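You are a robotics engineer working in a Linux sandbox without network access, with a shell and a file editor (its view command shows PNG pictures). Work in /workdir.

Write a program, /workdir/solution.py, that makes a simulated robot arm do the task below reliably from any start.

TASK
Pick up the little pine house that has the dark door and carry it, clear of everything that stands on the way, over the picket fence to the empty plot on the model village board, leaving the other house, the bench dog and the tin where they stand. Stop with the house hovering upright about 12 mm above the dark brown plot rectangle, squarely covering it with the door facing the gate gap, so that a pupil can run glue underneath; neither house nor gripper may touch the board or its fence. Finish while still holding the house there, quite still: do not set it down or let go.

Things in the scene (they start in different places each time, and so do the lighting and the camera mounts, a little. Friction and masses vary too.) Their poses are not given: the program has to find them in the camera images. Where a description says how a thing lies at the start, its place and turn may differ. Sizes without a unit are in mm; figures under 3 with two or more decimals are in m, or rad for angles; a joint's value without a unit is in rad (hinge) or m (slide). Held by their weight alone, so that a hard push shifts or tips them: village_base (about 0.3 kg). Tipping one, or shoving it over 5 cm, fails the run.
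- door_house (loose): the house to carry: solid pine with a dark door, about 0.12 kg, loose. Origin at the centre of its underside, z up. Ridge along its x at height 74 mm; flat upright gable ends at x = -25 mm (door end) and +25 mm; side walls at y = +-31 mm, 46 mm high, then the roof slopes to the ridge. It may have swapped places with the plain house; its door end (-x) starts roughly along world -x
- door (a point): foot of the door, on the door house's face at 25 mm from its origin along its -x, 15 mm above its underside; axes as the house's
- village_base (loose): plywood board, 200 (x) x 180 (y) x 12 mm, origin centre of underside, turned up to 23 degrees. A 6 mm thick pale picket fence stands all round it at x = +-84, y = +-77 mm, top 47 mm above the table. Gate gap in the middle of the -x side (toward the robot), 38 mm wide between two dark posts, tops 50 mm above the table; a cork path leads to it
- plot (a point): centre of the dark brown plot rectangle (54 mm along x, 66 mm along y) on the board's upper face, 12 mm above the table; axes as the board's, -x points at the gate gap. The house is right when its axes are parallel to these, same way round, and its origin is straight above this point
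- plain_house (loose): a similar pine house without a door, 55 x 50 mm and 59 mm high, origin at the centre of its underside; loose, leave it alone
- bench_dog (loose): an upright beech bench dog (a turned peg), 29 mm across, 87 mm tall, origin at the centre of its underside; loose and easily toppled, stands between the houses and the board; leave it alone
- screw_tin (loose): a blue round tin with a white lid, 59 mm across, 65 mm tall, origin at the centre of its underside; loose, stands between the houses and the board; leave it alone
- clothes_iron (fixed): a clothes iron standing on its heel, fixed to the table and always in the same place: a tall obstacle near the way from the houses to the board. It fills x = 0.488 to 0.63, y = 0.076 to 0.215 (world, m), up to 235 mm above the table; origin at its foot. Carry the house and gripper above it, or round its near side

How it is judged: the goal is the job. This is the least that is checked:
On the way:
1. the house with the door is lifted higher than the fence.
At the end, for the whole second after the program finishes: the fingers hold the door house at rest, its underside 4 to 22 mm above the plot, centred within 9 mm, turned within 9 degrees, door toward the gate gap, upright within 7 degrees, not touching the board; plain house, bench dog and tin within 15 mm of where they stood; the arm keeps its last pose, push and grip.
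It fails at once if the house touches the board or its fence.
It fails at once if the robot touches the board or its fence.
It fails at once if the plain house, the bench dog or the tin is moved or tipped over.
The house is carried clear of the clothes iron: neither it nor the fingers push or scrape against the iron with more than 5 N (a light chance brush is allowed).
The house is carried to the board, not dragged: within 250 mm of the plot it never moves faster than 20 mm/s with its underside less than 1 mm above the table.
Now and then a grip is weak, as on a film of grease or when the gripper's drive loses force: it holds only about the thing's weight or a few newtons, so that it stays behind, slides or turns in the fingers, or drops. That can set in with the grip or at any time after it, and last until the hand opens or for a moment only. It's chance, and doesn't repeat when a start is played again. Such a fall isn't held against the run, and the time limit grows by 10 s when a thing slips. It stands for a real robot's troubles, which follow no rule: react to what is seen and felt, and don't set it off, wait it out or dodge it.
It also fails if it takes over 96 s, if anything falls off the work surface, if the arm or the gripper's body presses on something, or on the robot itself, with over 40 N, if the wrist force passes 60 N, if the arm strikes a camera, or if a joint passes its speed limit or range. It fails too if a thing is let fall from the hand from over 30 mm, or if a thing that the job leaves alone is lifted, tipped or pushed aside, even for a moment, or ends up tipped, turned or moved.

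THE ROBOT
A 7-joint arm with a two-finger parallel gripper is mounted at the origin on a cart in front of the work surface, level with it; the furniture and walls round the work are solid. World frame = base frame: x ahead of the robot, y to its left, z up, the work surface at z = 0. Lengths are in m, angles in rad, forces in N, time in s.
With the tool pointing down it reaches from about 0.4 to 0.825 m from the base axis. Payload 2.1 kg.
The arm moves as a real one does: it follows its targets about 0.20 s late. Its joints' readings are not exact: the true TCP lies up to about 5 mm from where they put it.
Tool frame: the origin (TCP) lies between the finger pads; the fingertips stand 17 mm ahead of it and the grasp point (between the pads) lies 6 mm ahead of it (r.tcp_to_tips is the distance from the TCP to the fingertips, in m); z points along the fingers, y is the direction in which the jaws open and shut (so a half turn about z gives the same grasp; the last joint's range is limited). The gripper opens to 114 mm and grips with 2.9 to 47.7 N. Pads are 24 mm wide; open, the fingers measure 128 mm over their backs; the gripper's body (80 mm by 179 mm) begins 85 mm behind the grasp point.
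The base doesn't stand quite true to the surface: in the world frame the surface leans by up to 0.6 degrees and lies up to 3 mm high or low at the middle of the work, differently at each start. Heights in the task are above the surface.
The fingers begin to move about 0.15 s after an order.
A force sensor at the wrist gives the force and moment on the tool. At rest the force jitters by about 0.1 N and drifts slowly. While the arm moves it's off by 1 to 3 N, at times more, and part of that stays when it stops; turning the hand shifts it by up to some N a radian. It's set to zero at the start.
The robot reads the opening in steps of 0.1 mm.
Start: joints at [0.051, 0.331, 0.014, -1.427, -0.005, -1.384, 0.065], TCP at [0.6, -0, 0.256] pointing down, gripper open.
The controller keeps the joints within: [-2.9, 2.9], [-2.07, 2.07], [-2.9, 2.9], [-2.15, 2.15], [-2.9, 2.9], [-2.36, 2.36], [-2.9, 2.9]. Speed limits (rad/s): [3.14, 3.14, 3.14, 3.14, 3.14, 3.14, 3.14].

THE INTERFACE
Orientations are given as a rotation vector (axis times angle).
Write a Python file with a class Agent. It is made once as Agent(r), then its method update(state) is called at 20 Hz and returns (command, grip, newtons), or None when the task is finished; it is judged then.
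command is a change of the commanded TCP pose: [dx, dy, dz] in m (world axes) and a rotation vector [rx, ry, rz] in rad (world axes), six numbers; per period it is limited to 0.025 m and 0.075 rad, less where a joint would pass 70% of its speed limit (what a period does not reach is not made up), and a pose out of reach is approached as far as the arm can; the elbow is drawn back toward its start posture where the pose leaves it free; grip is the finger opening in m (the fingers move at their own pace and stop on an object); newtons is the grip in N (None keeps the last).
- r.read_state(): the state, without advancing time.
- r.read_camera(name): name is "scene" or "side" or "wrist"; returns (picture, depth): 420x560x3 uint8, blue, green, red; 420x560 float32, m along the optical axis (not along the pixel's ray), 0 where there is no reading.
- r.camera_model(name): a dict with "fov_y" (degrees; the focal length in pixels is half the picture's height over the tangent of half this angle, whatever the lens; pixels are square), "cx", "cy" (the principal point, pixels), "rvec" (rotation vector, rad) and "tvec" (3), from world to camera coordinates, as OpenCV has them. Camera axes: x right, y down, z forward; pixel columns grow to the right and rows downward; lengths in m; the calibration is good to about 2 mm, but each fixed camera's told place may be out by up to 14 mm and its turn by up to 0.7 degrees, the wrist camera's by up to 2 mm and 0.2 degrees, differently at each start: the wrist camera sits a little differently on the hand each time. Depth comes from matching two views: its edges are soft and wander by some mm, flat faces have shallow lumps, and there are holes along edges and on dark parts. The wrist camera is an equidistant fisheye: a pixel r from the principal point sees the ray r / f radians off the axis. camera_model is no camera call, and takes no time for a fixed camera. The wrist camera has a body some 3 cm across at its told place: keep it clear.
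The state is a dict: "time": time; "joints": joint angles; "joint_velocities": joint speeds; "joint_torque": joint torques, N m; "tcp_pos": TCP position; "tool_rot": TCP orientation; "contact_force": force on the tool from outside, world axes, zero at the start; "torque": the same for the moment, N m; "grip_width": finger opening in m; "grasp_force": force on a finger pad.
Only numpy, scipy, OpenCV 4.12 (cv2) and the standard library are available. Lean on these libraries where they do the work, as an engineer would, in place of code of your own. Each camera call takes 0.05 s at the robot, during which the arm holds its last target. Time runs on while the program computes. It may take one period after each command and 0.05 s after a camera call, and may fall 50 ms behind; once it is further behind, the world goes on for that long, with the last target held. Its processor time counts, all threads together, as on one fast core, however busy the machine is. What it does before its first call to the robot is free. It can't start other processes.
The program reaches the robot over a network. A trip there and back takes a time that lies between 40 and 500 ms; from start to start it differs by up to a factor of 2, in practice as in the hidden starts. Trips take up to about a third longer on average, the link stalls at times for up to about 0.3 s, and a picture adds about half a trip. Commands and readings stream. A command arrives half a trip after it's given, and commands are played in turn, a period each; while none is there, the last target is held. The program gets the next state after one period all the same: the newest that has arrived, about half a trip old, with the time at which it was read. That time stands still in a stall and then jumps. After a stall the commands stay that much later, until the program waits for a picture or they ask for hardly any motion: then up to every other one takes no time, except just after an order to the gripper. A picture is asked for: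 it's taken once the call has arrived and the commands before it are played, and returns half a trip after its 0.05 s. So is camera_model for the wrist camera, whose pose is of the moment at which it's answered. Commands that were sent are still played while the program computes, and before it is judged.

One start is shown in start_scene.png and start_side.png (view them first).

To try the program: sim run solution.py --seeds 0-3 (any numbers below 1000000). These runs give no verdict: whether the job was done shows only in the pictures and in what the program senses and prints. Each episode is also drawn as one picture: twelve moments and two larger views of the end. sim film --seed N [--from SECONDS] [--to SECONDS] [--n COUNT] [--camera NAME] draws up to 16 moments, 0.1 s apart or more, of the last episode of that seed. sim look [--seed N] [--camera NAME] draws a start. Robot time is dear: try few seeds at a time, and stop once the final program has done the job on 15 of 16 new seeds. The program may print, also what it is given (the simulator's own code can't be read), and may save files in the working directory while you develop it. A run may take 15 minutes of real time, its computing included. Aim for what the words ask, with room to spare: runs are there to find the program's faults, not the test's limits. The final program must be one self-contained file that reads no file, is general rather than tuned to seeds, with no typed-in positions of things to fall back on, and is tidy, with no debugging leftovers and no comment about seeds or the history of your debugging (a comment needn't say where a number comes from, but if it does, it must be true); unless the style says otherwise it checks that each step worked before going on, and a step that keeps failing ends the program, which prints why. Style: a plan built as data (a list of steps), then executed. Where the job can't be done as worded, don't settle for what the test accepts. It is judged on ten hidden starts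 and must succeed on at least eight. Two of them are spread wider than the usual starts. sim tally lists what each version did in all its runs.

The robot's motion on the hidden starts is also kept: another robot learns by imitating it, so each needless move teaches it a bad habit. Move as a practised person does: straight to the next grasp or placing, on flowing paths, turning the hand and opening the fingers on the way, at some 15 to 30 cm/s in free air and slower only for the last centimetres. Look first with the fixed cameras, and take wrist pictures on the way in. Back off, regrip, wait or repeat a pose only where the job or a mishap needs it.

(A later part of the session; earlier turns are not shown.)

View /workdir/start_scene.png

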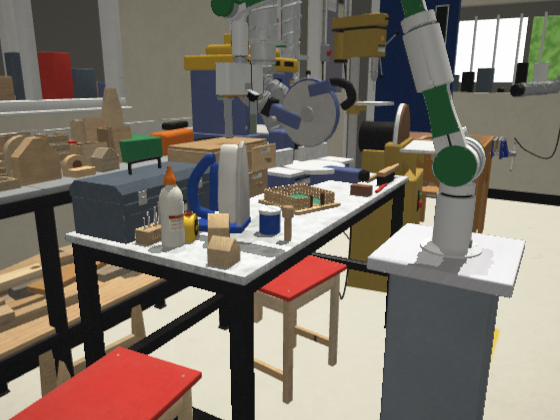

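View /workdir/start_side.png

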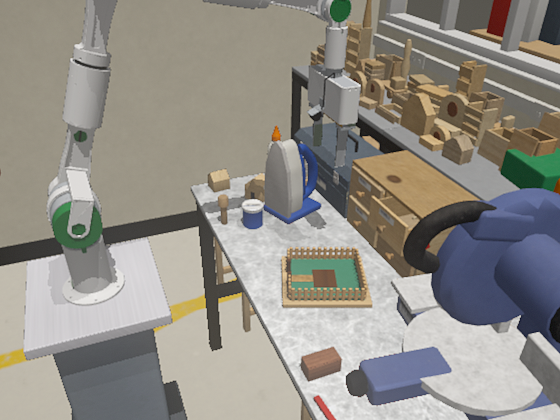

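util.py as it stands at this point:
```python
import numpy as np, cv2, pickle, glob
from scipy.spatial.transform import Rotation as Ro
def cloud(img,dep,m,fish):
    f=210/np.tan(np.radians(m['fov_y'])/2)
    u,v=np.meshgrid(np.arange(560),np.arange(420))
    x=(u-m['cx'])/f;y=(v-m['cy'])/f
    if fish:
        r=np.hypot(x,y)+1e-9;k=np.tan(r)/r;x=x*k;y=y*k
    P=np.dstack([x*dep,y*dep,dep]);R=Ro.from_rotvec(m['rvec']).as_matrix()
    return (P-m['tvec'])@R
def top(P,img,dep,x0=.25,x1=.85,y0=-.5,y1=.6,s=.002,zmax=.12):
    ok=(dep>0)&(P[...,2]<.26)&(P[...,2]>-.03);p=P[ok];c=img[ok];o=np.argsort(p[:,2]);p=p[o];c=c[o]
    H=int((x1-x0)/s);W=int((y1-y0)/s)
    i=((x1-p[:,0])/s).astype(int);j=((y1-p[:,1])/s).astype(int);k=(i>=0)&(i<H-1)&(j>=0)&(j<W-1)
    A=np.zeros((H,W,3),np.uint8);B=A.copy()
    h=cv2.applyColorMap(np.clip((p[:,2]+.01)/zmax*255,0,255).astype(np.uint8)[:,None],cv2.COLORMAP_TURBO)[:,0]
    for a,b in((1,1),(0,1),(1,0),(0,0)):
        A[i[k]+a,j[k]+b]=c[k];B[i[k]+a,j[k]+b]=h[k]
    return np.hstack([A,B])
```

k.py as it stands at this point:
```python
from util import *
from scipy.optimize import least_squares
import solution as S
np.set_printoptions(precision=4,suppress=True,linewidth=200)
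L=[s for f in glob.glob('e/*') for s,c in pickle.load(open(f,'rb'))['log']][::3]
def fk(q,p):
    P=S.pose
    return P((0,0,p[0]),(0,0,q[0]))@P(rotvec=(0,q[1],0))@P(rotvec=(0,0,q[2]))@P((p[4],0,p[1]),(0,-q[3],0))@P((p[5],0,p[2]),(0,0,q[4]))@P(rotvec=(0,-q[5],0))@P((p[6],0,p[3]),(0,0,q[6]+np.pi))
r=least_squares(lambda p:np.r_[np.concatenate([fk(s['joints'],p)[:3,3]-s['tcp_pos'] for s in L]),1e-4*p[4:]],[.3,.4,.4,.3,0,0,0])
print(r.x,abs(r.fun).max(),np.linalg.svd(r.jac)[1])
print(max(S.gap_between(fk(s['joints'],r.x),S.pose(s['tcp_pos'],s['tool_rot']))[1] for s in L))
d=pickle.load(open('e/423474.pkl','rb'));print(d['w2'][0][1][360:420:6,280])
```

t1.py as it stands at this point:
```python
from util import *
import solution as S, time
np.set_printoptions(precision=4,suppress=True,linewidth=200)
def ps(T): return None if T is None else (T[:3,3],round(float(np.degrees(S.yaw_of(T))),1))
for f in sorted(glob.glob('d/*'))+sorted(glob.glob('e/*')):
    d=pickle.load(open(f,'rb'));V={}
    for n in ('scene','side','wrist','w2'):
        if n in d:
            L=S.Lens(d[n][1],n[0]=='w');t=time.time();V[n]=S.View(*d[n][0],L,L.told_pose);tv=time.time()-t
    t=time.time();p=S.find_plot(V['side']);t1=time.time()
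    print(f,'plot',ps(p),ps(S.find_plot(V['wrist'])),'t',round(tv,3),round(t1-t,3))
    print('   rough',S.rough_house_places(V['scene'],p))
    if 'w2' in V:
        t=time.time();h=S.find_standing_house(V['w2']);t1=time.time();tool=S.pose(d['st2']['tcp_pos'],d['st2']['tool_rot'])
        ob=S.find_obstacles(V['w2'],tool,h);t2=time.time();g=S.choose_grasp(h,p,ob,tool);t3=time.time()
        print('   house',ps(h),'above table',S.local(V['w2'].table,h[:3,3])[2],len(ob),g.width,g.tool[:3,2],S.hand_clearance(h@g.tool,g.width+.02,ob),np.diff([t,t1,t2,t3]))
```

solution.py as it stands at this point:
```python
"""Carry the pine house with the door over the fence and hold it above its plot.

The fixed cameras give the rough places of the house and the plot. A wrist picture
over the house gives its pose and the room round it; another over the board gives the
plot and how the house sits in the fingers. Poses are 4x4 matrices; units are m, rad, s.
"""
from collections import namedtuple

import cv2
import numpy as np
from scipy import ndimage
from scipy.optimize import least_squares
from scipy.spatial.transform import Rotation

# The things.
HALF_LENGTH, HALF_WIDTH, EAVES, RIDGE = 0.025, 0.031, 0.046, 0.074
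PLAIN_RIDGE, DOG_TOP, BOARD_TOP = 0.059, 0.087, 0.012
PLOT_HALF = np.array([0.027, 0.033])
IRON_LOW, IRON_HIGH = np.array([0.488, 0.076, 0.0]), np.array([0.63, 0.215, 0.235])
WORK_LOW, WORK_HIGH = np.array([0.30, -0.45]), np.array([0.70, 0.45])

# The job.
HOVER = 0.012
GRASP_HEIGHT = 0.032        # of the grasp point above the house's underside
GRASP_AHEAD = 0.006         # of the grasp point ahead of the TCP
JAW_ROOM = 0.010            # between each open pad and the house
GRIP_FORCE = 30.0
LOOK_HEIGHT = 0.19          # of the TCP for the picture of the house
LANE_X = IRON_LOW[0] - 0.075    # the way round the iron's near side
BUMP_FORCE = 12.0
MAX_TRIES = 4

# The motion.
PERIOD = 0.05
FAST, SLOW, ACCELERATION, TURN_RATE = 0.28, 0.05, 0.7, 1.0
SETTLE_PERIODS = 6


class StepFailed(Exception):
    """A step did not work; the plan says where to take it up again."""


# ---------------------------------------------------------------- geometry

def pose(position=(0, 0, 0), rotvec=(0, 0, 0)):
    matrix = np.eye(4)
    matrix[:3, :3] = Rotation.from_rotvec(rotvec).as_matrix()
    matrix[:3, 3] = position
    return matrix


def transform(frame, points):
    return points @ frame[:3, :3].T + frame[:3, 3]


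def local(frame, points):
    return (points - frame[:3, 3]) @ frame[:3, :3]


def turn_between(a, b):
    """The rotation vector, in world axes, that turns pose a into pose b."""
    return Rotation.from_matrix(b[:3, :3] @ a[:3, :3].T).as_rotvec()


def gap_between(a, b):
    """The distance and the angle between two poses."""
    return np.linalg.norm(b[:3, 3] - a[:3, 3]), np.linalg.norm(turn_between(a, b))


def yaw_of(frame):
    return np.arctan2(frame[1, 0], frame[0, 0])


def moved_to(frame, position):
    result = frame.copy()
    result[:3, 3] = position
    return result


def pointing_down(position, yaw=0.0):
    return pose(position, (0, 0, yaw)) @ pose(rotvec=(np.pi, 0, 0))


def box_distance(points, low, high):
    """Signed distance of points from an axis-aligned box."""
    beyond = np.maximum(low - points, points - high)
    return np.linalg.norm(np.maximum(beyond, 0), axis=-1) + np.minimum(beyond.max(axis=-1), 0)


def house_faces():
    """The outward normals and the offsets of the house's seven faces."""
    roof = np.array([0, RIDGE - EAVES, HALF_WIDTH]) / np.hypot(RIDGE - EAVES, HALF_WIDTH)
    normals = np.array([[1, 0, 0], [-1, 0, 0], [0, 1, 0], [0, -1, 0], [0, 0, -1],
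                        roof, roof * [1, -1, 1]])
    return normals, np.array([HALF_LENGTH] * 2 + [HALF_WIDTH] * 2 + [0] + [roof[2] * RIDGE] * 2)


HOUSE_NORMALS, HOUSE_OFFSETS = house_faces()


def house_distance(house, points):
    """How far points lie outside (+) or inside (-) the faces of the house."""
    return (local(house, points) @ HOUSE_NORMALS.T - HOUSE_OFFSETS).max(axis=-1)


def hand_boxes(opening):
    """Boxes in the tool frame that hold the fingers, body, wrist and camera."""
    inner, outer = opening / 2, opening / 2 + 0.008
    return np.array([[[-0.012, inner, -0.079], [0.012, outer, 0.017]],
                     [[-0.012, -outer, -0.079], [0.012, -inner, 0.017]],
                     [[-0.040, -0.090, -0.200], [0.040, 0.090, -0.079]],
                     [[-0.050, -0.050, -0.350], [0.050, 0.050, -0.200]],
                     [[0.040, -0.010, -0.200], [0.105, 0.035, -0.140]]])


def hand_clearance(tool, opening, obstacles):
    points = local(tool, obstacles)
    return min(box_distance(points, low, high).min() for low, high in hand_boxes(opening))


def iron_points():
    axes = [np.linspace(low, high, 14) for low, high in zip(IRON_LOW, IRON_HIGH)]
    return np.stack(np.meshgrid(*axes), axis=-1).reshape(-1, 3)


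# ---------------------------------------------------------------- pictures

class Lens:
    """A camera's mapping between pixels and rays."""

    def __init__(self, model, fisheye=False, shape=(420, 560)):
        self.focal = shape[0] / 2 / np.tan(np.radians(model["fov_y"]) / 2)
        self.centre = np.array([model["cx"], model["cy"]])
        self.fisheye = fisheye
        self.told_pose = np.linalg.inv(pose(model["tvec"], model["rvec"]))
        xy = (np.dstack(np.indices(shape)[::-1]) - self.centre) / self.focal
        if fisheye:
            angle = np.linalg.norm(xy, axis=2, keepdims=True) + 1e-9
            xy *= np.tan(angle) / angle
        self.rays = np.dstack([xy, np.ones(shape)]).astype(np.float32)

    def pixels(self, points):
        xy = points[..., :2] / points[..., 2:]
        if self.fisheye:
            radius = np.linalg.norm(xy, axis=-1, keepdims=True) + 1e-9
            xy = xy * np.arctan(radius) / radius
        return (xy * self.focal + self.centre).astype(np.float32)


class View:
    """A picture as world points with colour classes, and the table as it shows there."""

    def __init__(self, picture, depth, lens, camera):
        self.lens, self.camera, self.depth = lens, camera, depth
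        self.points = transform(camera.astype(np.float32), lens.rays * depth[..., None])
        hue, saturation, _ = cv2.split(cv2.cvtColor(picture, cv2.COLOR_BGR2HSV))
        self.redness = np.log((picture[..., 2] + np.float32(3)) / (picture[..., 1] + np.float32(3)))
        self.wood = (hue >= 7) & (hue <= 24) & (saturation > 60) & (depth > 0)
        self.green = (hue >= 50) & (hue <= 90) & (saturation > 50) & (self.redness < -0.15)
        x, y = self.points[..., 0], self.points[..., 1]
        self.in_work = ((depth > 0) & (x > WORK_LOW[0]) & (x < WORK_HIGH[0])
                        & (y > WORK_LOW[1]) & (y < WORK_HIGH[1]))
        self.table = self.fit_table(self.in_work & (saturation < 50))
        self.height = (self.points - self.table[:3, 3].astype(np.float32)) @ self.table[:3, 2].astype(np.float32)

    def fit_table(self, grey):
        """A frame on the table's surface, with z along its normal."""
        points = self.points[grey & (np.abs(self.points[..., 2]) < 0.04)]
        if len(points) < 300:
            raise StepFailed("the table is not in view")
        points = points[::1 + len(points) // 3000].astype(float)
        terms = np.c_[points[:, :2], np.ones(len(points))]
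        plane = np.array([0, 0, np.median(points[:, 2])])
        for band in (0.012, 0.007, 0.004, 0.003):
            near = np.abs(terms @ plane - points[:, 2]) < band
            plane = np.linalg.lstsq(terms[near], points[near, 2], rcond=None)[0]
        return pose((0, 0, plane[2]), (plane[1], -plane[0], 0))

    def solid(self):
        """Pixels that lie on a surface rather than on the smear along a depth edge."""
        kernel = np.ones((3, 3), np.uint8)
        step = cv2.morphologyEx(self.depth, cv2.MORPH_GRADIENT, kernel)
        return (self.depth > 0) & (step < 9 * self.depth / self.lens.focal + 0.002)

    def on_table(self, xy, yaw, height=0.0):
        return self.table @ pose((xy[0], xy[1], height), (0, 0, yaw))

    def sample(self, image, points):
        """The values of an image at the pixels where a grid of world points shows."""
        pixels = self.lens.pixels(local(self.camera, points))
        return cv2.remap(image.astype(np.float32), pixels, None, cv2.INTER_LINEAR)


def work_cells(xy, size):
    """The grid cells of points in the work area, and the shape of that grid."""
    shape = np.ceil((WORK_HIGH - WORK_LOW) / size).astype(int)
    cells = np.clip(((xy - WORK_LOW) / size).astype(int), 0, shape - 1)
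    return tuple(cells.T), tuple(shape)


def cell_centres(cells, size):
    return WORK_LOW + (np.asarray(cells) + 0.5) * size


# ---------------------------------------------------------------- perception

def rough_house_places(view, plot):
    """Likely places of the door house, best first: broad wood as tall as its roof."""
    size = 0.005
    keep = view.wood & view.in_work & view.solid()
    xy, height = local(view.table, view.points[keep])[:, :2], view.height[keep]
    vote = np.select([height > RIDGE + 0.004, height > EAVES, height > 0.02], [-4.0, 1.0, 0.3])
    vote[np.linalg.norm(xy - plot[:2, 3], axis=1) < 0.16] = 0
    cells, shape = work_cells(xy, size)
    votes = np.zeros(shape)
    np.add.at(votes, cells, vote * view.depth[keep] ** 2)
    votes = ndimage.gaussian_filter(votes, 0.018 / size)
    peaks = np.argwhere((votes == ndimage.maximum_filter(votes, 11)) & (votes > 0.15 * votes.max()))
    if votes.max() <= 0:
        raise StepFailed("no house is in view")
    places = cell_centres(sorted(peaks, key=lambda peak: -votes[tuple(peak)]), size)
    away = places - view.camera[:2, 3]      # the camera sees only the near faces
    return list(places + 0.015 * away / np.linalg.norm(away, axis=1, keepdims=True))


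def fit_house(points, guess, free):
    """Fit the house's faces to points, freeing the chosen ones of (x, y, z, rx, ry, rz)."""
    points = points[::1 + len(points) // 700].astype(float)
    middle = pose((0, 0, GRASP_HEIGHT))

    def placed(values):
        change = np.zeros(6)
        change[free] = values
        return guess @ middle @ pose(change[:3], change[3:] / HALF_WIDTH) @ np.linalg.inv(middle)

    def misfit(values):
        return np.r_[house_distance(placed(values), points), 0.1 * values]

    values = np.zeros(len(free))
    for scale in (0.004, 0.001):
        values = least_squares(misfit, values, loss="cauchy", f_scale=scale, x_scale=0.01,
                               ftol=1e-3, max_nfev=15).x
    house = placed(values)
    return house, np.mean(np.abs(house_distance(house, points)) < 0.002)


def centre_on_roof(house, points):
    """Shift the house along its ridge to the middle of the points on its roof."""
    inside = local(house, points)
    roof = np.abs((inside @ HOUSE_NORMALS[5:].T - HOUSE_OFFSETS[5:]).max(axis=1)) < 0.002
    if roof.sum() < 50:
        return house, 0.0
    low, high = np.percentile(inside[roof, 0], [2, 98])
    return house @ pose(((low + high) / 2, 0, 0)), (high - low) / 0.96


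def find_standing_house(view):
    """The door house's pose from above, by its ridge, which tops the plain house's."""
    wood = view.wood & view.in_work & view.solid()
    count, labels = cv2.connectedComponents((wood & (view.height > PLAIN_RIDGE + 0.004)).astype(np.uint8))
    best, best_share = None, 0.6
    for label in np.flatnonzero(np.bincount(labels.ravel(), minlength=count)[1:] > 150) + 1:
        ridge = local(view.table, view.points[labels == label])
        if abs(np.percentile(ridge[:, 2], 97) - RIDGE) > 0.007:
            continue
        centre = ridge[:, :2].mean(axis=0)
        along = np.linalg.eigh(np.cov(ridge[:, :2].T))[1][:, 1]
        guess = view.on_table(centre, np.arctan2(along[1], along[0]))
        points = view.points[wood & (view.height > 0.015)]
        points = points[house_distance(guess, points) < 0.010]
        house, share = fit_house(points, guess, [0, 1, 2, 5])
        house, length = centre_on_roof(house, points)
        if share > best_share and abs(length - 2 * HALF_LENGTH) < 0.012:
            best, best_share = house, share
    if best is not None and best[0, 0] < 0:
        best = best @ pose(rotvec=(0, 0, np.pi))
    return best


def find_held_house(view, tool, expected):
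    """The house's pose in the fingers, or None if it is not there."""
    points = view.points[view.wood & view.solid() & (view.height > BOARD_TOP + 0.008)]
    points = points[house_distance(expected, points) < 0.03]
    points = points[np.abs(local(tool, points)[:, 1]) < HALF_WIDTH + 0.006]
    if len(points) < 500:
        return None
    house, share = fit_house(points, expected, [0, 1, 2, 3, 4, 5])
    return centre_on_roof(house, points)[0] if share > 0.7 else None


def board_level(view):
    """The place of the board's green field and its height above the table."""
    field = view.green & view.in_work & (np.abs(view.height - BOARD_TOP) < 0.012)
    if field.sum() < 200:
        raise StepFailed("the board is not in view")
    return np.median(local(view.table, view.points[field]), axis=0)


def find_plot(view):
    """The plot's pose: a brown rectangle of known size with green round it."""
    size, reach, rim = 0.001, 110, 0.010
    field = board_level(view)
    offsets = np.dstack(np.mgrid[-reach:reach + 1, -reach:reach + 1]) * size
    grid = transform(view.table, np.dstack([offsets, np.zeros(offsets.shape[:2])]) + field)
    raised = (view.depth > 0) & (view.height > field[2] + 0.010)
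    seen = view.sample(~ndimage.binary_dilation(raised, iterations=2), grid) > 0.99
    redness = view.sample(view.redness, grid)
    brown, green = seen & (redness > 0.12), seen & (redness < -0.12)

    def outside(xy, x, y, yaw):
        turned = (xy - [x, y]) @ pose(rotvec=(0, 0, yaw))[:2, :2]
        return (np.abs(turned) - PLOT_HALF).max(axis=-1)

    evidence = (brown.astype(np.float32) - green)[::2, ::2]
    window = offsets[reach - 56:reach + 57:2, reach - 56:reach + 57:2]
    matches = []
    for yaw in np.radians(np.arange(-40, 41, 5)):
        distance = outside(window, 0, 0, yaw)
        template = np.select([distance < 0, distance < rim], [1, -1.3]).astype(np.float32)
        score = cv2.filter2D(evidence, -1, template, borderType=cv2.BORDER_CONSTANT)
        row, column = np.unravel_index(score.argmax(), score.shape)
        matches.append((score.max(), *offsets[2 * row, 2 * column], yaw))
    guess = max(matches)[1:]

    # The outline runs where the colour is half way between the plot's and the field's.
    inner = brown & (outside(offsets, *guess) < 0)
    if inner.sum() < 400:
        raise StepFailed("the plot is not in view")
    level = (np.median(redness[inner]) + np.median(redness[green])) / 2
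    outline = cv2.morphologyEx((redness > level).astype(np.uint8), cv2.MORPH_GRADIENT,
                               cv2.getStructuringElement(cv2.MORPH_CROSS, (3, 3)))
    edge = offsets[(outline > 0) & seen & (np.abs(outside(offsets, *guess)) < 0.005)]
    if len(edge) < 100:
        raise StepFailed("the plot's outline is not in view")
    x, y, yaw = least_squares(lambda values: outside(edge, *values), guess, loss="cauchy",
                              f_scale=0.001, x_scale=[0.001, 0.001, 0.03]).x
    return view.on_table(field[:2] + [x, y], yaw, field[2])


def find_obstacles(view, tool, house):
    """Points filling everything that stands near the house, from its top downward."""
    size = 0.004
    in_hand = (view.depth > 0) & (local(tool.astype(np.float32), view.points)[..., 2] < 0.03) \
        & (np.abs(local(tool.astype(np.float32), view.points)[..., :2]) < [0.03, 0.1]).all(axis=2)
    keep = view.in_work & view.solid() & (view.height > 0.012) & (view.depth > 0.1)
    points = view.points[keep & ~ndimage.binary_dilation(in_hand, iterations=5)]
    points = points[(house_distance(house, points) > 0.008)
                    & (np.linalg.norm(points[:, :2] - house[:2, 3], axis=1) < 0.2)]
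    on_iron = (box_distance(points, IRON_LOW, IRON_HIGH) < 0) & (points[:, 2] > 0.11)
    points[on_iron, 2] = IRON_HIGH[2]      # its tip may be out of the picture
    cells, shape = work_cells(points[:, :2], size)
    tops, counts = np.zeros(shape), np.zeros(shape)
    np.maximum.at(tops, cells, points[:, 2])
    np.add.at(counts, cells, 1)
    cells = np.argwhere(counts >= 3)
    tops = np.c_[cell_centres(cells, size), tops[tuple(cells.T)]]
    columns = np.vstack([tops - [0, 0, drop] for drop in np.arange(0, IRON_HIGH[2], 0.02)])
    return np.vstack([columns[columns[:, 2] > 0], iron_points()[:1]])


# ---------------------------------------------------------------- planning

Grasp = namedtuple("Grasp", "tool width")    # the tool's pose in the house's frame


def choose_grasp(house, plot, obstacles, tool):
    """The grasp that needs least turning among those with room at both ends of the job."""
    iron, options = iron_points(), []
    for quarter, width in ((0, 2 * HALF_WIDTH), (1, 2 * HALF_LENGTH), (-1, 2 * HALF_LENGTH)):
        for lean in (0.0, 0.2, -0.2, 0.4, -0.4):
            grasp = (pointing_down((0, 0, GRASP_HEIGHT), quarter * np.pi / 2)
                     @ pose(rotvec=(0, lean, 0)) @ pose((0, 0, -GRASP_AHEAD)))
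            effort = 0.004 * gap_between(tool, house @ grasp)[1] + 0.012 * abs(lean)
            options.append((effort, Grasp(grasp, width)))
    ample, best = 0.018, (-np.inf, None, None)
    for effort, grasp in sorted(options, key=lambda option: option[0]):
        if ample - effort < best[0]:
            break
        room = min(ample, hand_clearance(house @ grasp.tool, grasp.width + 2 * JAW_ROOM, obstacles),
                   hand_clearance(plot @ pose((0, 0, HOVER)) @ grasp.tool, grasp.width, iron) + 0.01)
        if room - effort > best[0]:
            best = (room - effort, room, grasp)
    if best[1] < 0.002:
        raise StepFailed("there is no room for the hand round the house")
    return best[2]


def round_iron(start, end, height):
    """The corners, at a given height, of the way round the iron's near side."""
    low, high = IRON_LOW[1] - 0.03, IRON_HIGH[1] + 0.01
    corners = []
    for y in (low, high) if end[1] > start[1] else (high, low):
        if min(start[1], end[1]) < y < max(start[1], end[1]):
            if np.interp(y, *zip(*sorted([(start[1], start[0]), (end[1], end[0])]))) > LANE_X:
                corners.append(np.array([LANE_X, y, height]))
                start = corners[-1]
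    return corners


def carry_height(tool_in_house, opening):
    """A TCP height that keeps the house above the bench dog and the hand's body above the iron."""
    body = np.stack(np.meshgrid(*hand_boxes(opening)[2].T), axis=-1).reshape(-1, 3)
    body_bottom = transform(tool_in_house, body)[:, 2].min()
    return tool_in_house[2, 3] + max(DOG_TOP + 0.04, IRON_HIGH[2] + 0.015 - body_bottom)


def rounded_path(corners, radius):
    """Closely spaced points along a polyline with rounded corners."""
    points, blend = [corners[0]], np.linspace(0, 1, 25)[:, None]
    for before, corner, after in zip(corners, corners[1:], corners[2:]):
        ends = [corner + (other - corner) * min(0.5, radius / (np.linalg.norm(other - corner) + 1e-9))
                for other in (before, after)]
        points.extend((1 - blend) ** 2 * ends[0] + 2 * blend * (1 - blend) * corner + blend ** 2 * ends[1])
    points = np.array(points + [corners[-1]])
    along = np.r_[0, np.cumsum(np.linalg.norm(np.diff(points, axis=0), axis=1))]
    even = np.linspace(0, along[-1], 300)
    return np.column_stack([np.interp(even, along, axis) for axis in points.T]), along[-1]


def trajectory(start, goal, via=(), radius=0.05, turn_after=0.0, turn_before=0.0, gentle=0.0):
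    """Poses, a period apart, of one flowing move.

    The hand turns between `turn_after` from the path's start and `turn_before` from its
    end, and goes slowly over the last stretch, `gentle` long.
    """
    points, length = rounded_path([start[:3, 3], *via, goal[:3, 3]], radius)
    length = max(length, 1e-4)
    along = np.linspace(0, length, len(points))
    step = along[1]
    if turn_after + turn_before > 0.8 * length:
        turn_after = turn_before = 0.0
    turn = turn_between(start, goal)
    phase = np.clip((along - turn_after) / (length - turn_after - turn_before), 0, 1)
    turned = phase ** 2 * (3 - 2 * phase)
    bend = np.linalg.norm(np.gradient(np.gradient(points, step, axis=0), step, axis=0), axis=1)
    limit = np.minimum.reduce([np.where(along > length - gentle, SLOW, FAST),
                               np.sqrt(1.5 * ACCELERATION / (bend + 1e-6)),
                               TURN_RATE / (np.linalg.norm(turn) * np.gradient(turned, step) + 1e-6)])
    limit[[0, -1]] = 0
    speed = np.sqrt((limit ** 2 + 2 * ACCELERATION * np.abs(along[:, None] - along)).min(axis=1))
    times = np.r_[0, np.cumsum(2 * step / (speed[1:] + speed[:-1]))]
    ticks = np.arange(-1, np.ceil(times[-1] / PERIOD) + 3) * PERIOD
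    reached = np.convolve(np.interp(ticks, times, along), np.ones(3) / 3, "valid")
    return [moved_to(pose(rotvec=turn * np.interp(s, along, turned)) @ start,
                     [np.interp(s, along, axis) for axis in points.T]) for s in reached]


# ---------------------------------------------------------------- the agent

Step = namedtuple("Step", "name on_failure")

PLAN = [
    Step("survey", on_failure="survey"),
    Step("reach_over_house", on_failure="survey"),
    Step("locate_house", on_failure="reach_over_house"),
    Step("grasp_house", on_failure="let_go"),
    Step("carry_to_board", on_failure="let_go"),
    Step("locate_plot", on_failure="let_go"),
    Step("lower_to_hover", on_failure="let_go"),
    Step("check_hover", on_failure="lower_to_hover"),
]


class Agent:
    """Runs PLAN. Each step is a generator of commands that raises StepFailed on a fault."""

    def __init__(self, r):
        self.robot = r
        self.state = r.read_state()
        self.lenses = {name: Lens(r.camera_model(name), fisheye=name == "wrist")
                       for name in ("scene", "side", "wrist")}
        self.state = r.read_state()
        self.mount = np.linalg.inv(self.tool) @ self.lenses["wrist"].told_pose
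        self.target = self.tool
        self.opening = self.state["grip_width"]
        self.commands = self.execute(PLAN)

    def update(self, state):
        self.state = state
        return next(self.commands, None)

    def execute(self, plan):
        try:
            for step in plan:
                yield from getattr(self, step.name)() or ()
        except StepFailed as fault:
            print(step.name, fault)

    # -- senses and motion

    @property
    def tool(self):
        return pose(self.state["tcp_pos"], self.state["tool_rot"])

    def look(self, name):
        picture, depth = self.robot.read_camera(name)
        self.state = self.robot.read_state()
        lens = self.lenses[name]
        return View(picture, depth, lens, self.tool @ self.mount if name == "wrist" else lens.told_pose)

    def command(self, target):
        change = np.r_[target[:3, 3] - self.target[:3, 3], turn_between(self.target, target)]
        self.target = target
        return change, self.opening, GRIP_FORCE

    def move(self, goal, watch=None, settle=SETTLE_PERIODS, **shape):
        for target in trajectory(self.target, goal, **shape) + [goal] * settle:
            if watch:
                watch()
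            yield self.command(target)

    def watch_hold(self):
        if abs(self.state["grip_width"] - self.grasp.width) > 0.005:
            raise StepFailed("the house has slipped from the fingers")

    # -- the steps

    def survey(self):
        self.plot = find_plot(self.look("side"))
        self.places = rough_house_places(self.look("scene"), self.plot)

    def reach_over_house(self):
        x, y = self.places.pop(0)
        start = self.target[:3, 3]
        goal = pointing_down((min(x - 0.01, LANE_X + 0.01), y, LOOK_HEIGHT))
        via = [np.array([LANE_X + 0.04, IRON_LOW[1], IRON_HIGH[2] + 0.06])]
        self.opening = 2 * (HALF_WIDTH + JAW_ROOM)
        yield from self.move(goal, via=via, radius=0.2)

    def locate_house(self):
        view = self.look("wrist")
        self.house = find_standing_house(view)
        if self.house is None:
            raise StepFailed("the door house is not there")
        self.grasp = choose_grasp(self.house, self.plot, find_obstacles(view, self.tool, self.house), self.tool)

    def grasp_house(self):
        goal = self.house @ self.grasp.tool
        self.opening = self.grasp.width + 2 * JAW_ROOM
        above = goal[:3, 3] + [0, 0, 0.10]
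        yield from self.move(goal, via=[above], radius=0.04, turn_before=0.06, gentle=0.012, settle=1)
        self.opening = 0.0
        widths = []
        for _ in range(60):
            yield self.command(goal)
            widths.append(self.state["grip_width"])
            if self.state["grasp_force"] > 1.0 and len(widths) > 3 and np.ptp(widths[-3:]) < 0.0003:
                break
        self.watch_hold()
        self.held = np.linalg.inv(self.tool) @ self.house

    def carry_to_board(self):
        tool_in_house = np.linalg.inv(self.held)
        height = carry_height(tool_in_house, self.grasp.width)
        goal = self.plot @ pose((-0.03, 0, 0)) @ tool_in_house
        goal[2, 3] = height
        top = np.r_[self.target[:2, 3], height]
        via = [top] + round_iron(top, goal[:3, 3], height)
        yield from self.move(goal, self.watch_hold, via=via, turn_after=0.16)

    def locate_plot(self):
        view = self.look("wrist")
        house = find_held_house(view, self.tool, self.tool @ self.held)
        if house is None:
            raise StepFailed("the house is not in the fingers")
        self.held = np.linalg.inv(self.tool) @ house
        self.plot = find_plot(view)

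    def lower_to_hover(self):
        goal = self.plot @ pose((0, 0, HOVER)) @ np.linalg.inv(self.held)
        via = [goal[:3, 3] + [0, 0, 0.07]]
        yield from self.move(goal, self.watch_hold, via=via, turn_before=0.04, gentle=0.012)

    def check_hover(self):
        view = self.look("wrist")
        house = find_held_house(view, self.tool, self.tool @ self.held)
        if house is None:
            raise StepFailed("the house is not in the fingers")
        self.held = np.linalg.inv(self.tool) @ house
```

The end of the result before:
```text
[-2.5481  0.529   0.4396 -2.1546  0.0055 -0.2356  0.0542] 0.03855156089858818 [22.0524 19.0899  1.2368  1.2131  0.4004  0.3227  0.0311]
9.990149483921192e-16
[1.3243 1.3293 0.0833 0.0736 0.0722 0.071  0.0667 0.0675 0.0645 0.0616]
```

```bash
cd /workdir; cat > k.py <<'E'
from util import *
import solution as S
np.set_printoptions(precision=4,suppress=True,linewidth=200)
L=[s for f in glob.glob('e/*') for s,c in pickle.load(open(f,'rb'))['log']]
def Rs(q):
    o=[np.eye(3)]
    for a,v in zip(q,[(0,0,1),(0,1,0),(0,0,1),(0,-1,0),(0,0,1),(0,-1,0),(0,0,1)]): o.append(o[-1]@Ro.from_rotvec(a*np.array(v)).as_matrix())
    return o
A=np.vstack([np.hstack(Rs(s['joints'])) for s in L]);b=np.concatenate([s['tcp_pos'] for s in L])
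names=[f'{i}{c}' for i in range(8) for c in 'xyz']
for sel in (['0z','2z','4z','6z'],['0z','2z','4z','6z','0x','0y'],['0z','2z','4z','6z','1x','3x','4x'],['0z','2z','4z','6z','1x','3x','4x','1y','3y','5y','5x','6x','7x','7y']):
    k=[names.index(n) for n in sel];x=np.linalg.lstsq(A[:,k],b,rcond=None)[0];print(dict(zip(sel,x.round(4).tolist())),abs(A[:,k]@x-b).max())
E
python3 k.py
```

```text
{'0z': -2.1832, '2z': 0.4769, '4z': 0.4546, '6z': -2.072} 0.03985375362589089
{'0z': 0.3554, '2z': 0.3998, '4z': 0.4652, '6z': 0.3888, '0x': 0.0163, '0y': -0.0335} 0.016068477097841483
{'0z': -2.2864, '2z': 0.4699, '4z': 0.2602, '6z': -2.0307, '1x': 0.2301, '3x': -0.0624, '4x': -0.0984} 0.03707004895802893
{'0z': 0.2136, '2z': 0.475, '4z': 0.4515, '6z': 0.3232, '1x': -0.0, '3x': -0.0, '4x': 0.0, '1y': 0.0664, '3y': -0.0673, '5y': -0.0361, '5x': -0.0, '6x': 0.0, '7x': -0.0, '7y': 0.0} 1.1102230246251565e-15
```

```bash
cd /workdir; cat > edit1.py <<'E'
s=open('solution.py').read()
def between(a,b,new):
    global s
    i=s.index(a); j=s.index(b,i) if b else len(s)
    s=s[:i]+new+s[j:]
def rep(a,b):
    global s
    assert s.count(a)==1,a
    s=s.replace(a,b)
rep('PLAIN_RIDGE, DOG_TOP, BOARD_TOP = 0.059, 0.087, 0.012','DOG_TOP, BOARD_TOP = 0.087, 0.012')
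rep('''# The job.
''','''# The arm, as fitted to its joint and TCP readings.
SHOULDER = np.array([0.0, 0.0, 0.214])
WRIST_BEHIND_TCP = 0.323
WRIST_RANGE = (0.455, 0.90)     # distances from the shoulder that the elbow allows
TWIST_RANGE = 2.6               # of the hand about its axis, against the arm's plane

# The job.
''')
rep('0.28, 0.05, 0.7, 1.0','0.28, 0.05, 0.7, 1.2')
rep('''HOUSE_NORMALS, HOUSE_OFFSETS = house_faces()
''','''HOUSE_NORMALS, HOUSE_OFFSETS = house_faces()
HOUSE_CORNERS = np.array([[x, y, z] for x in (-HALF_LENGTH, HALF_LENGTH) for y, z in (
    (-HALF_WIDTH, 0), (HALF_WIDTH, 0), (HALF_WIDTH, EAVES), (0, RIDGE), (-HALF_WIDTH, EAVES))])
UPRIGHT = [np.eye(4)]
TOPPLED = [pose(rotvec=(np.pi / 2, 0, 0)), pose(rotvec=(0, np.pi / 2, 0)),
           pose(rotvec=(np.pi - np.arctan2(RIDGE - EAVES, HALF_WIDTH), 0, 0))]


def house_surface():
    """Points spread over the house's faces, away from their edges, with their normals."""
    grid = np.mgrid[-0.03:0.03:11j, -0.035:0.035:13j, -0.005:0.075:15j].reshape(3, -1).T
    beyond = grid @ HOUSE_NORMALS.T - HOUSE_OFFSETS
    ranked = np.sort(beyond, axis=1)
    keep = (np.abs(ranked[:, -1]) < 0.003) & (ranked[:, -2] < -0.005)
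    normals = HOUSE_NORMALS[beyond[keep].argmax(axis=1)]
    return grid[keep] - normals * ranked[keep, -1:], normals


HOUSE_SURFACE, SURFACE_NORMALS = house_surface()
''')
rep('''def iron_points():
    axes = [np.linspace(low, high, 14) for low, high in zip(IRON_LOW, IRON_HIGH)]
    return np.stack(np.meshgrid(*axes), axis=-1).reshape(-1, 3)
''','''def within_reach(tool):
    wrist = transform(tool, np.array([0, 0, -WRIST_BEHIND_TCP])) - SHOULDER
    return (WRIST_RANGE[0] < np.linalg.norm(wrist) < WRIST_RANGE[1]
            and abs(np.arctan2(wrist[1], wrist[0]) - yaw_of(tool)) < TWIST_RANGE)


IRON = np.stack(np.meshgrid(*np.linspace(IRON_LOW, IRON_HIGH, 10).T), axis=-1).reshape(-1, 3)
''')
rep('''        self.wood = (hue >= 7) & (hue <= 24) & (saturation > 60) & (depth > 0)
''','''        self.wood = (hue >= 7) & (hue <= 24) & (saturation > 60) & (saturation < 190) & (depth > 0)
        step = cv2.morphologyEx(depth, cv2.MORPH_GRADIENT, np.ones((3, 3), np.uint8))
        self.solid = (depth > 0) & (step < 9 * depth / lens.focal + 0.002)    # not an edge's smear
''')
between('    def solid(self):','    def on_table','')
s=s.replace('view.solid()','view.solid')
rep('def rough_house_places(view, plot):','def rough_house_places(view):')
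rep('''    vote[np.linalg.norm(xy - plot[:2, 3], axis=1) < 0.16] = 0
''','''    vote[(xy[:, 1] < IRON_LOW[1]) | (xy[:, 0] > IRON_HIGH[0])] = 0     # the board's side, or behind
''')
between('def centre_on_roof','def board_level','''def centre_lengthwise(house, points):
    """Shift the house along its ridge to the middle of the points on its long faces."""
    inside = local(house, points)
    beyond = inside @ HOUSE_NORMALS.T - HOUSE_OFFSETS
    along = inside[np.abs(beyond[:, 2:].max(axis=1)) < 0.002, 0]
    if len(along) < 50:
        return house
    low, high = np.percentile(along, [2, 98])
    return house @ pose(((low + high) / 2, 0, 0)) if high - low > 1.5 * HALF_LENGTH else house


def share_seen(view, house):
    """The share of the house's camera-facing surface that the depth picture bears out."""
    points = transform(house, HOUSE_SURFACE)
    rays = view.camera[:3, 3] - points
    facing = np.sum(rays * (SURFACE_NORMALS @ house[:3, :3].T), axis=1) > 0.4 * np.linalg.norm(rays, axis=1)
    depth = view.sample(view.depth, points[None, facing])[0]
    return np.mean(np.abs(depth - local(view.camera, points[facing])[:, 2]) < 0.004)


def find_loose_house(view, attitudes):
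    """The pose of the door house resting in one of some attitudes, up to a half turn; or None."""
    wood = view.wood & view.in_work & view.solid & (view.height > 0.022) & (view.depth > 0.1)
    count, labels = cv2.connectedComponents(wood.astype(np.uint8), connectivity=4)
    best, best_score = None, 0.65
    for label in np.flatnonzero(np.bincount(labels.ravel(), minlength=count)[1:] > 500) + 1:
        points = view.points[labels == label]
        flat = local(view.table, points).astype(np.float32)
        centre, sides, angle = cv2.minAreaRect(flat[:, :2].copy())
        top = np.percentile(flat[:, 2], 99)
        if min(sides) < 0.03 or max(sides) > 0.10:
            continue
        for attitude in attitudes:
            corners = transform(attitude, HOUSE_CORNERS)
            low, high = corners.min(axis=0), corners.max(axis=0)
            floor = top - (high[2] - low[2])
            if not -0.007 < floor < BOARD_TOP + 0.005:
                continue
            resting = pose(-np.r_[(low + high)[:2] / 2, low[2]]) @ attitude
            guesses = [view.on_table(centre, yaw, floor) @ resting
                       for yaw in np.radians(angle + np.arange(0, 360, 15))]
            guess = min(guesses, key=lambda house: np.abs(house_distance(house, points[::10])).mean())
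            house, share = fit_house(points, guess, [0, 1, 2, 3 + np.abs(attitude[2, :3]).argmax()]
                                     if attitude[2, :3].max() > 0.99 else [0, 1, 2, 3, 4, 5])
            house = centre_lengthwise(house, points)
            score = share * share_seen(view, house)
            if score > best_score:
                best, best_score = house, score
    return best


def find_held_house(view, tool, expected):
    """The house's pose in the fingers, or None if it is not there."""
    points = view.points[view.wood & view.solid & (view.height > BOARD_TOP + 0.008)]
    points = points[house_distance(expected, points) < 0.03]
    points = points[np.abs(local(tool, points)[:, 1]) < HALF_WIDTH + 0.006]
    if len(points) < 500:
        return None
    for swing in (0, 0.5, -0.5, 1.0, -1.0):
        guess = tool @ pose(rotvec=(0, swing, 0)) @ np.linalg.inv(tool) @ expected
        house, share = fit_house(points, guess, [0, 1, 2, 3, 4, 5])
        if share > 0.8:
            return centre_lengthwise(house, points)
    return None


''')
between('def find_obstacles','def round_iron','''def filled_columns(points, size, least):
    """Points that fill the space below the top of each grid cell holding enough points."""
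    cells, shape = work_cells(points[:, :2], size)
    tops, counts = np.zeros(shape), np.zeros(shape)
    np.maximum.at(tops, cells, points[:, 2])
    np.add.at(counts, cells, 1)
    cells = np.argwhere(counts >= least)
    tops = np.c_[cell_centres(cells, size), tops[tuple(cells.T)]]
    columns = np.vstack([tops - [0, 0, drop] for drop in np.arange(0, IRON_HIGH[2], 0.025)])
    return np.vstack([columns[columns[:, 2] > 0], IRON_LOW])


def obstacles_round_house(view, tool, house):
    """Points that fill everything standing near the house."""
    in_tool = np.abs(local(tool.astype(np.float32), view.points) - np.float32([0, 0, -0.1]))
    hand = (view.depth > 0) & (in_tool[..., 0] < 0.05) & (in_tool[..., 1] < 0.1) & (in_tool[..., 2] < 0.125)
    hand = cv2.dilate(hand.astype(np.uint8), np.ones((11, 11), np.uint8)) > 0
    points = view.points[view.in_work & view.solid & (view.height > 0.016) & (view.depth > 0.1) & ~hand]
    points = points[(house_distance(house, points) > 0.008)
                    & (np.linalg.norm(points[:, :2] - house[:2, 3], axis=1) < 0.2)]
    on_iron = (box_distance(points, IRON_LOW, IRON_HIGH) < 0) & (points[:, 2] > 0.11)
    points[on_iron, 2] = IRON_HIGH[2]      # its tip may be out of the picture
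    return filled_columns(points, 0.005, 4)


def obstacles_round_plot(view, plot):
    """Points that fill the iron and whatever else near the plot is taller than the fence."""
    points = view.points[view.in_work & view.solid & (view.height > 0.06) & (view.height < 0.21)]
    points = points[np.linalg.norm(points[:, :2] - plot[:2, 3], axis=1) < 0.3]
    return np.vstack([filled_columns(points, 0.01, 3), IRON])


# ---------------------------------------------------------------- planning

Grasp = namedtuple("Grasp", "tool width")    # the tool's pose in the house's frame


def grasp_options(house, tool):
    """Grasps across the side walls or the gables, upright or leaning, the easiest first."""
    options = []
    for quarter in (0, 1, -1, 2):
        width = 2 * (HALF_LENGTH if quarter % 2 else HALF_WIDTH)
        for lean in np.linspace(-0.8, 0.8, 9):
            for raised in (0.0, 0.012) if quarter % 2 else (0.0,):
                grasp = (pointing_down((0, 0, GRASP_HEIGHT + raised), quarter * np.pi / 2)
                         @ pose(rotvec=(0, lean, 0)) @ pose((0, 0, -GRASP_AHEAD)))
                pick = house @ grasp
                if pick[2, 2] < -0.6 and abs(pick[2, 1]) < 0.3:
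                    effort = 0.004 * gap_between(tool, pick)[1] + 0.015 * abs(lean) + 0.1 * raised
                    options.append((effort, Grasp(grasp, width)))
    return sorted(options, key=lambda option: option[0])


def choose_grasp(house, near_house, goal, near_goal, tool):
    """The easiest grasp that is in reach, and has room, both at the house and at its goal."""
    ample, best, best_merit = 0.016, None, -np.inf
    for effort, grasp in grasp_options(house, tool):
        if ample - effort < best_merit:
            break
        pick, place = house @ grasp.tool, goal @ grasp.tool
        in_lane = moved_to(place, (LANE_X, IRON_LOW[1] - 0.03, carry_height(grasp.tool)))
        if not (within_reach(pick) and within_reach(place) and within_reach(in_lane)):
            continue
        room = min(ample, hand_clearance(pick, grasp.width + 2 * JAW_ROOM, near_house),
                   hand_clearance(place, grasp.width, near_goal) + 0.01)
        if room > 0.001 and room - effort > best_merit:
            best, best_merit = grasp, room - effort
    return best


def choose_board_view(plot, held, mount, height, start):
    """The tool pose, least out of the way, from which the plot shows past the held house."""
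    over = plot @ np.linalg.inv(held)
    over[2, 3] = height
    outline = transform(plot, np.c_[np.mgrid[-1:1:5j, -1:1:5j].reshape(2, -1).T * PLOT_HALF, np.zeros(25)])
    shifts = np.c_[np.mgrid[-0.09:0.09:10j, -0.09:0.09:10j].reshape(2, -1).T, np.zeros(100)]
    places = over[:3, 3] + shifts
    detours = np.linalg.norm(places - start, axis=1) + 1.3 * np.linalg.norm(shifts, axis=1)
    for place in places[np.argsort(detours)]:
        tool = moved_to(over, place)
        rays = local(tool, outline) - mount[:3, 3]
        on_rays = mount[:3, 3] + rays * np.linspace(0.1, 0.9, 20)[:, None, None]
        seen = (house_distance(held, on_rays).min(axis=0) > 0.002) & (rays @ mount[:3, 2] > 0.86 * np.linalg.norm(rays, axis=1))
        if (seen.mean() > 0.85 and within_reach(tool)
                and hand_clearance(moved_to(tool, place - [0, 0, 0.04]), 2 * HALF_WIDTH, IRON) > 0.01):
            return tool
    return over


''')
rep('def carry_height(tool_in_house, opening):','def carry_height(tool_in_house):')
rep('hand_boxes(opening)[2].T','hand_boxes(0)[2].T')
rep('turn_before=0.0, gentle=0.0):','turn_before=0.0, gentle=0.0, creep=0.0):')
rep('''    end, and goes slowly over the last stretch, `gentle` long.
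''','''    end. It creeps over the first stretch, `creep` long, and slows for the last, `gentle` long.
''')
rep('''np.where(along > length - gentle, SLOW, FAST),''','''np.select([along < creep, along > length - gentle], [CREEP, SLOW], FAST),''')
rep('FAST, SLOW, ACCELERATION, TURN_RATE = 0.28, 0.05, 0.7, 1.2','FAST, SLOW, CREEP = 0.28, 0.05, 0.015\nACCELERATION, TURN_RATE = 0.7, 1.2')
between('# ---------------------------------------------------------------- the agent',None,'''def first_clear(paths, opening, obstacles):
    """The first of some paths on which the hand has room, or else the roomiest."""
    best, best_room = None, -np.inf
    for path in paths:
        rooms = [hand_clearance(tool, opening, obstacles) for tool in path[::3] + path[-1:]]
        if min(rooms) > min(0.012, rooms[0] - 0.001, rooms[-1] - 0.001):
            return path
        if min(rooms) > best_room:
            best, best_room = path, min(rooms)
    return best


# ---------------------------------------------------------------- the agent

# After a fault in a step, its `remedy` is run and the plan resumes at the step `resume`.
Step = namedtuple("Step", "name remedy resume")

PLAN = [
    Step("survey", None, "survey"),
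    Step("reach_over_house", None, "survey"),
    Step("locate_house", "try_next_place", "reach_over_house"),
    Step("grasp_house", "free_hand", "reach_over_house"),
    Step("carry_to_board", "free_hand", "reach_over_house"),
    Step("locate_plot", "free_hand", "reach_over_house"),
    Step("lower_to_hover", "free_hand", "reach_over_house"),
    Step("confirm_hover", "free_hand", "reach_over_house"),
]


class Agent:
    """Runs PLAN. A step yields commands, and raises StepFailed if it did not work."""

    def __init__(self, r):
        self.robot = r
        self.lenses = {name: Lens(r.camera_model(name), fisheye=name == "wrist")
                       for name in ("scene", "side", "wrist")}
        self.state = r.read_state()
        self.mount = np.linalg.inv(self.tool) @ self.lenses["wrist"].told_pose
        self.target = self.tool
        self.opening = self.state["grip_width"]
        self.places = []            # where to look for the house
        self.plot = self.near_plot = None
        self.house = self.near_house = None     # the house where it last rested
        self.grasp = None
        self.held = None            # the house's pose in the tool frame
        self.attitudes = UPRIGHT
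        self.door_away = np.array([1.0, 0.0, 0.0])      # roughly the house's x axis
        self.commands = self.execute(PLAN)

    def update(self, state):
        self.state = state
        return next(self.commands, None)

    def execute(self, plan):
        names = [step.name for step in plan]
        faults = dict.fromkeys(names, 0)
        index = 0
        while index < len(plan):
            step = plan[index]
            try:
                yield from getattr(self, step.name)() or ()
                index += 1
            except StepFailed as fault:
                faults[step.name] += 1
                print(f"{self.state['time']:.1f} s, {step.name}: {fault}")
                if faults[step.name] >= MAX_TRIES:
                    print(f"Giving up: {step.name} keeps failing.")
                    return
                if step.remedy:
                    yield from getattr(self, step.remedy)() or ()
                index = names.index(step.resume)
        print("The house hovers over its plot.")

    # -- senses and motion

    @property
    def tool(self):
        return pose(self.state["tcp_pos"], self.state["tool_rot"])

    def look(self, name):
        picture, depth = self.robot.read_camera(name)
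        self.state = self.robot.read_state()
        lens = self.lenses[name]
        return View(picture, depth, lens, self.tool @ self.mount if name == "wrist" else lens.told_pose)

    def command(self, target):
        change = np.r_[target[:3, 3] - self.target[:3, 3], turn_between(self.target, target)]
        self.target = target
        return change, self.opening, GRIP_FORCE

    def follow(self, path, settle=SETTLE_PERIODS, holding=False):
        """Play a path, watching for bumps and for the loss of the house."""
        force = np.array(self.state["contact_force"])
        for target in path + path[-1:] * settle:
            if np.linalg.norm(self.state["contact_force"] - force) > BUMP_FORCE:
                yield from self.back_off()
                raise StepFailed("the hand has bumped into something")
            if holding:
                self.check_width()
            yield self.command(target)

    def back_off(self):
        for target in trajectory(self.target, moved_to(self.tool, self.tool[:3, 3] + [0, 0, 0.005])):
            yield self.command(target)

    def work_fingers(self, opening, speed=np.inf):
        """Move the fingers and wait until they rest at the opening or on the house."""
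        widths, self.opening = [], self.state["grip_width"]
        for _ in range(80):
            self.opening += np.clip(opening - self.opening, -speed * PERIOD, speed * PERIOD)
            yield self.command(self.target)
            widths.append(self.state["grip_width"])
            pressing = opening < widths[-1] and self.state["grasp_force"] > 1.0
            if abs(widths[-1] - opening) < 0.002 or (pressing and len(widths) > 2 and np.ptp(widths[-3:]) < 0.0004):
                break
        self.opening = opening

    def check_width(self):
        if abs(self.state["grip_width"] - self.grasp.width) > 0.005:
            raise StepFailed("the house is not squarely between the fingers")

    def see_held_house(self, view):
        """Update the house's pose in the hand; return how far it has shifted and turned."""
        self.check_width()
        house = find_held_house(view, self.tool, self.tool @ self.held)
        if house is None:
            raise StepFailed("the house does not show between the fingers")
        before, self.held = self.held, np.linalg.inv(self.tool) @ house
        return gap_between(before, self.held)

    def hover_pose(self):
        return self.plot @ pose((0, 0, HOVER))

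    def near_board(self):
        """Whether the house rests where it must not be slid along at any speed."""
        return np.linalg.norm(self.house[:2, 3] - self.plot[:2, 3]) < 0.28

    # -- the steps

    def survey(self):
        view = self.look("side")
        self.plot = find_plot(view)
        self.near_plot = obstacles_round_plot(view, self.plot)
        self.places = rough_house_places(self.look("scene"))

    def reach_over_house(self):
        if not self.places:
            raise StepFailed("there is nowhere left to look for the house")
        x, y = self.places[0]
        start = self.target[:3, 3]
        goal = pointing_down((min(x - 0.01, LANE_X + 0.01), y, LOOK_HEIGHT))
        while not within_reach(goal):
            goal[0, 3] += 0.01
        if start[2] > IRON_HIGH[2] and start[0] > IRON_LOW[0]:
            via, radius = [np.array([LANE_X + 0.04, IRON_LOW[1], IRON_HIGH[2] + 0.06])], 0.2
        else:
            top = np.r_[start[:2], max(start[2], LOOK_HEIGHT)]
            via, radius = [top] + round_iron(top, goal[:3, 3], LOOK_HEIGHT), 0.03
        self.opening = 2 * (HALF_WIDTH + JAW_ROOM)
        yield from self.follow(trajectory(self.target, goal, via, radius, turn_after=max(0, LOOK_HEIGHT - start[2])))

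    def locate_house(self):
        view = self.look("wrist")
        house = find_loose_house(view, self.attitudes)
        if house is None:
            raise StepFailed("the door house is not in view")
        if house[:3, 0] @ self.door_away < 0:
            house = house @ pose(rotvec=(0, 0, np.pi))
        self.house, self.door_away, self.places = house, house[:3, 0], [house[:2, 3]]
        self.near_house = obstacles_round_house(view, self.tool, house)
        self.grasp = choose_grasp(house, self.near_house, self.hover_pose(), self.near_plot, self.tool)
        if self.grasp is None:
            raise StepFailed("no grasp has room and reach")

    def grasp_house(self):
        goal = self.house @ self.grasp.tool
        self.opening = self.grasp.width + 2 * JAW_ROOM
        paths = (trajectory(self.target, goal, [goal[:3, 3] + [0, 0, rise]], 0.04, turn_before=rise - 0.04, gentle=0.012)
                 for rise in (0.10, 0.13, 0.16))
        yield from self.follow(first_clear(paths, self.opening, self.near_house), settle=0)
        yield from self.work_fingers(0.0, 2 * CREEP if self.near_board() else np.inf)
        self.held = np.linalg.inv(self.tool) @ self.house
        self.check_width()

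    def carry_to_board(self):
        height = carry_height(np.linalg.inv(self.held))
        top = np.r_[self.target[:2, 3], height]
        corners = [top] + round_iron(top, self.plot[:3, 3], height)
        goal = choose_board_view(self.plot, self.held, self.mount, height, corners[-1])
        corners = [top] + round_iron(top, goal[:3, 3], height)
        paths = (trajectory(self.target, goal, corners, radius, turn_after=height - self.target[2, 3],
                            creep=0.003 if self.near_board() else 0.0) for radius in (0.06, 0.035, 0.015))
        yield from self.follow(first_clear(paths, self.grasp.width, self.near_house), holding=True)

    def locate_plot(self):
        view = self.look("wrist")
        self.see_held_house(view)
        self.plot = find_plot(view)

    def lower_to_hover(self):
        goal = self.hover_pose() @ np.linalg.inv(self.held)
        path = trajectory(self.target, goal, [goal[:3, 3] + [0, 0, 0.08]], turn_before=0.04, gentle=0.012)
        yield from self.follow(path, holding=True)

    def confirm_hover(self):
        for _ in range(MAX_TRIES):
            view = self.look("wrist")
            self.see_held_house(view)
            distance, angle = gap_between(self.tool @ self.held, self.hover_pose())
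            if distance < 0.004 and angle < 0.05:
                return
            yield from self.follow(trajectory(self.target, self.hover_pose() @ np.linalg.inv(self.held)), holding=True)
        raise StepFailed("the house does not stay in place")

    # -- the remedies

    def try_next_place(self):
        self.places = self.places[1:]

    def free_hand(self):
        self.places = [self.tool[:2, 3]]
        self.attitudes = UPRIGHT + TOPPLED
        yield from self.work_fingers(2 * (HALF_WIDTH + JAW_ROOM))
''')
open('solution.py','w').write(s)
E
python3 edit1.py
cat > t1.py <<'E'
from util import *
import solution as S, time
np.set_printoptions(precision=4,suppress=True,linewidth=200)
def ps(T): return None if T is None else (T[:3,3],round(float(np.degrees(S.yaw_of(T))),1))
for f in sorted(glob.glob('d/*'))+sorted(glob.glob('e/*')):
    d=pickle.load(open(f,'rb'));V={}
    for n in ('scene','side','wrist','w2'):
        if n in d:
            L=S.Lens(d[n][1],n[0]=='w');V[n]=S.View(*d[n][0],L,L.told_pose)
    p=S.find_plot(V['side']);npl=S.obstacles_round_plot(V['side'],p)
    print(f,'rough',S.rough_house_places(V['scene']),len(npl))
    if 'w2' in V:
        t=time.time();h=S.find_loose_house(V['w2'],S.UPRIGHT);t1=time.time();tool=S.pose(d['st2']['tcp_pos'],d['st2']['tool_rot'])
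        h2=S.find_loose_house(V['w2'],S.UPRIGHT+S.TOPPLED); assert np.allclose(h,h2)
        if h[0,0]<0:h=h@S.pose(rotvec=(0,0,np.pi))
        ob=S.obstacles_round_house(V['w2'],tool,h);t2=time.time();g=S.choose_grasp(h,ob,p@S.pose((0,0,.012)),npl,tool);t3=time.time()
        print('   house',ps(h),'above table',S.local(V['w2'].table,h[:3,3])[2],S.share_seen(V['w2'],h),len(ob),g.width,g.tool[:3,2],g.tool[2,3],S.hand_clearance(h@g.tool,g.width+.02,ob),S.hand_clearance(p@S.pose((0,0,.012))@g.tool,g.width,npl),np.diff([t,t1,t2,t3]))
        mount=np.linalg.inv(tool)@V['w2'].camera;t=time.time()
        b=S.choose_board_view(p,np.linalg.inv(g.tool),mount,S.carry_height(g.tool),np.array([.413,.046,.17]));print('   view',b[:3,3]-p[:3,3],time.time()-t)
E
OMP_NUM_THREADS=1 python3 t1.py
```

```text
d/p0_893.pkl rough [array([0.3859, 0.2451]), array([0.4619, 0.2908]), array([0.5575, 0.2663])] 2007
d/p1_899.pkl rough [array([0.3767, 0.3606]), array([0.5627, 0.2865]), array([0.4363, 0.2304]), array([0.6335, 0.3373])] 2289
d/p2_897.pkl rough [array([0.4871, 0.316 ]), array([0.3808, 0.255 ]), array([0.5776, 0.2814])] 1858
d/p3_895.pkl rough [array([0.4413, 0.2854]), array([0.4052, 0.1696]), array([0.5725, 0.2963])] 1988
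d/p4_926.pkl rough [array([0.4317, 0.3507]), array([0.4359, 0.2301]), array([0.5624, 0.2862])] 2185
d/p5_929.pkl rough [array([0.4056, 0.2199]), array([0.4266, 0.3356]), array([0.5775, 0.2914]), array([0.4806, 0.1049])] 2109
e/387693.pkl rough [array([0.4665, 0.2605]), array([0.3561, 0.3552]), array([0.5524, 0.2912]), array([0.6282, 0.337 ])] 2537
   house (array([0.4839, 0.2492, 0.0056]), 41.7) above table 0.0006928897629815478 0.9821428571428571 3512 0.05 [-0.     -0.3894 -0.9211] 0.049526365964017306 0.010037883320806483 0.008841182423077264 [0.0095 0.0584 0.0764]
   view [0.0698 0.0319 0.1829] 0.010097742080688477
e/402197.pkl rough [array([0.427 , 0.3409]), array([0.386 , 0.2502]), array([0.5576, 0.2764])] 2738
   house (array([0.4415, 0.3391, 0.0083]), 6.7) above table 0.0010929696561396605 0.9821428571428571 1745 0.062 [ 0. -0. -1.] 0.038 0.023387223296543923 0.04495248992875433 [0.0095 0.0571 0.006 ]
   view [-0.0302  0.0296  0.1538] 0.0009307861328125
e/410347.pkl rough [array([0.3862, 0.2953]), array([0.4623, 0.3511]), array([0.5676, 0.2814])] 2168
   house (array([0.3951, 0.2817, 0.0009]), -36.8) above table 0.0008624240414526911 0.9821428571428571 2539 0.062 [ 0. -0. -1.] 0.038 0.016306380013038333 0.07802065177398892 [0.0093 0.0524 0.0061]
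   view [-0.0102  0.0499  0.1456] 0.0010344982147216797
e/411543.pkl rough [array([0.366 , 0.3051]), array([0.4717, 0.2606]), array([0.5625, 0.2763]), array([0.3597, 0.1094])] 2512
   house (array([0.3775, 0.2997, 0.0071]), 22.0) above table 0.00046882891542890777 0.9642857142857143 1642 0.062 [ 0. -0. -1.] 0.038 0.04635847665015943 0.06280696235941792 [0.0101 0.0532 0.0057]
   view [-0.0096  0.0296  0.1529] 0.0008330345153808594
e/423474.pkl rough [array([0.3958, 0.225 ]), array([0.3966, 0.3456]), array([0.5676, 0.2864]), array([0.4252, 0.0897])] 2211
   house (array([0.3931, 0.2204, 0.0048]), -5.5) above table 0.000883724840499573 1.0 2997 0.05 [ 0. -0. -1.] 0.038 0.013946268772051643 0.08676649190934607 [0.0096 0.0578 0.0182]
   view [-0.0698  0.0104  0.1562] 0.00307464599609375
e/439578.pkl rough [array([0.4105, 0.2198]), array([0.4264, 0.3355]), array([0.5824, 0.2863])] 2265
   house (array([0.4046, 0.2103, 0.0086]), 8.2) above table 0.0007737470388718803 1.0 3237 0.062 [ 0. -0. -1.] 0.038 0.012946813065555052 0.05711125564697265 [0.0085 0.0603 0.0066]
   view [-0.0103  0.0299  0.1502] 0.000911712646484375
```

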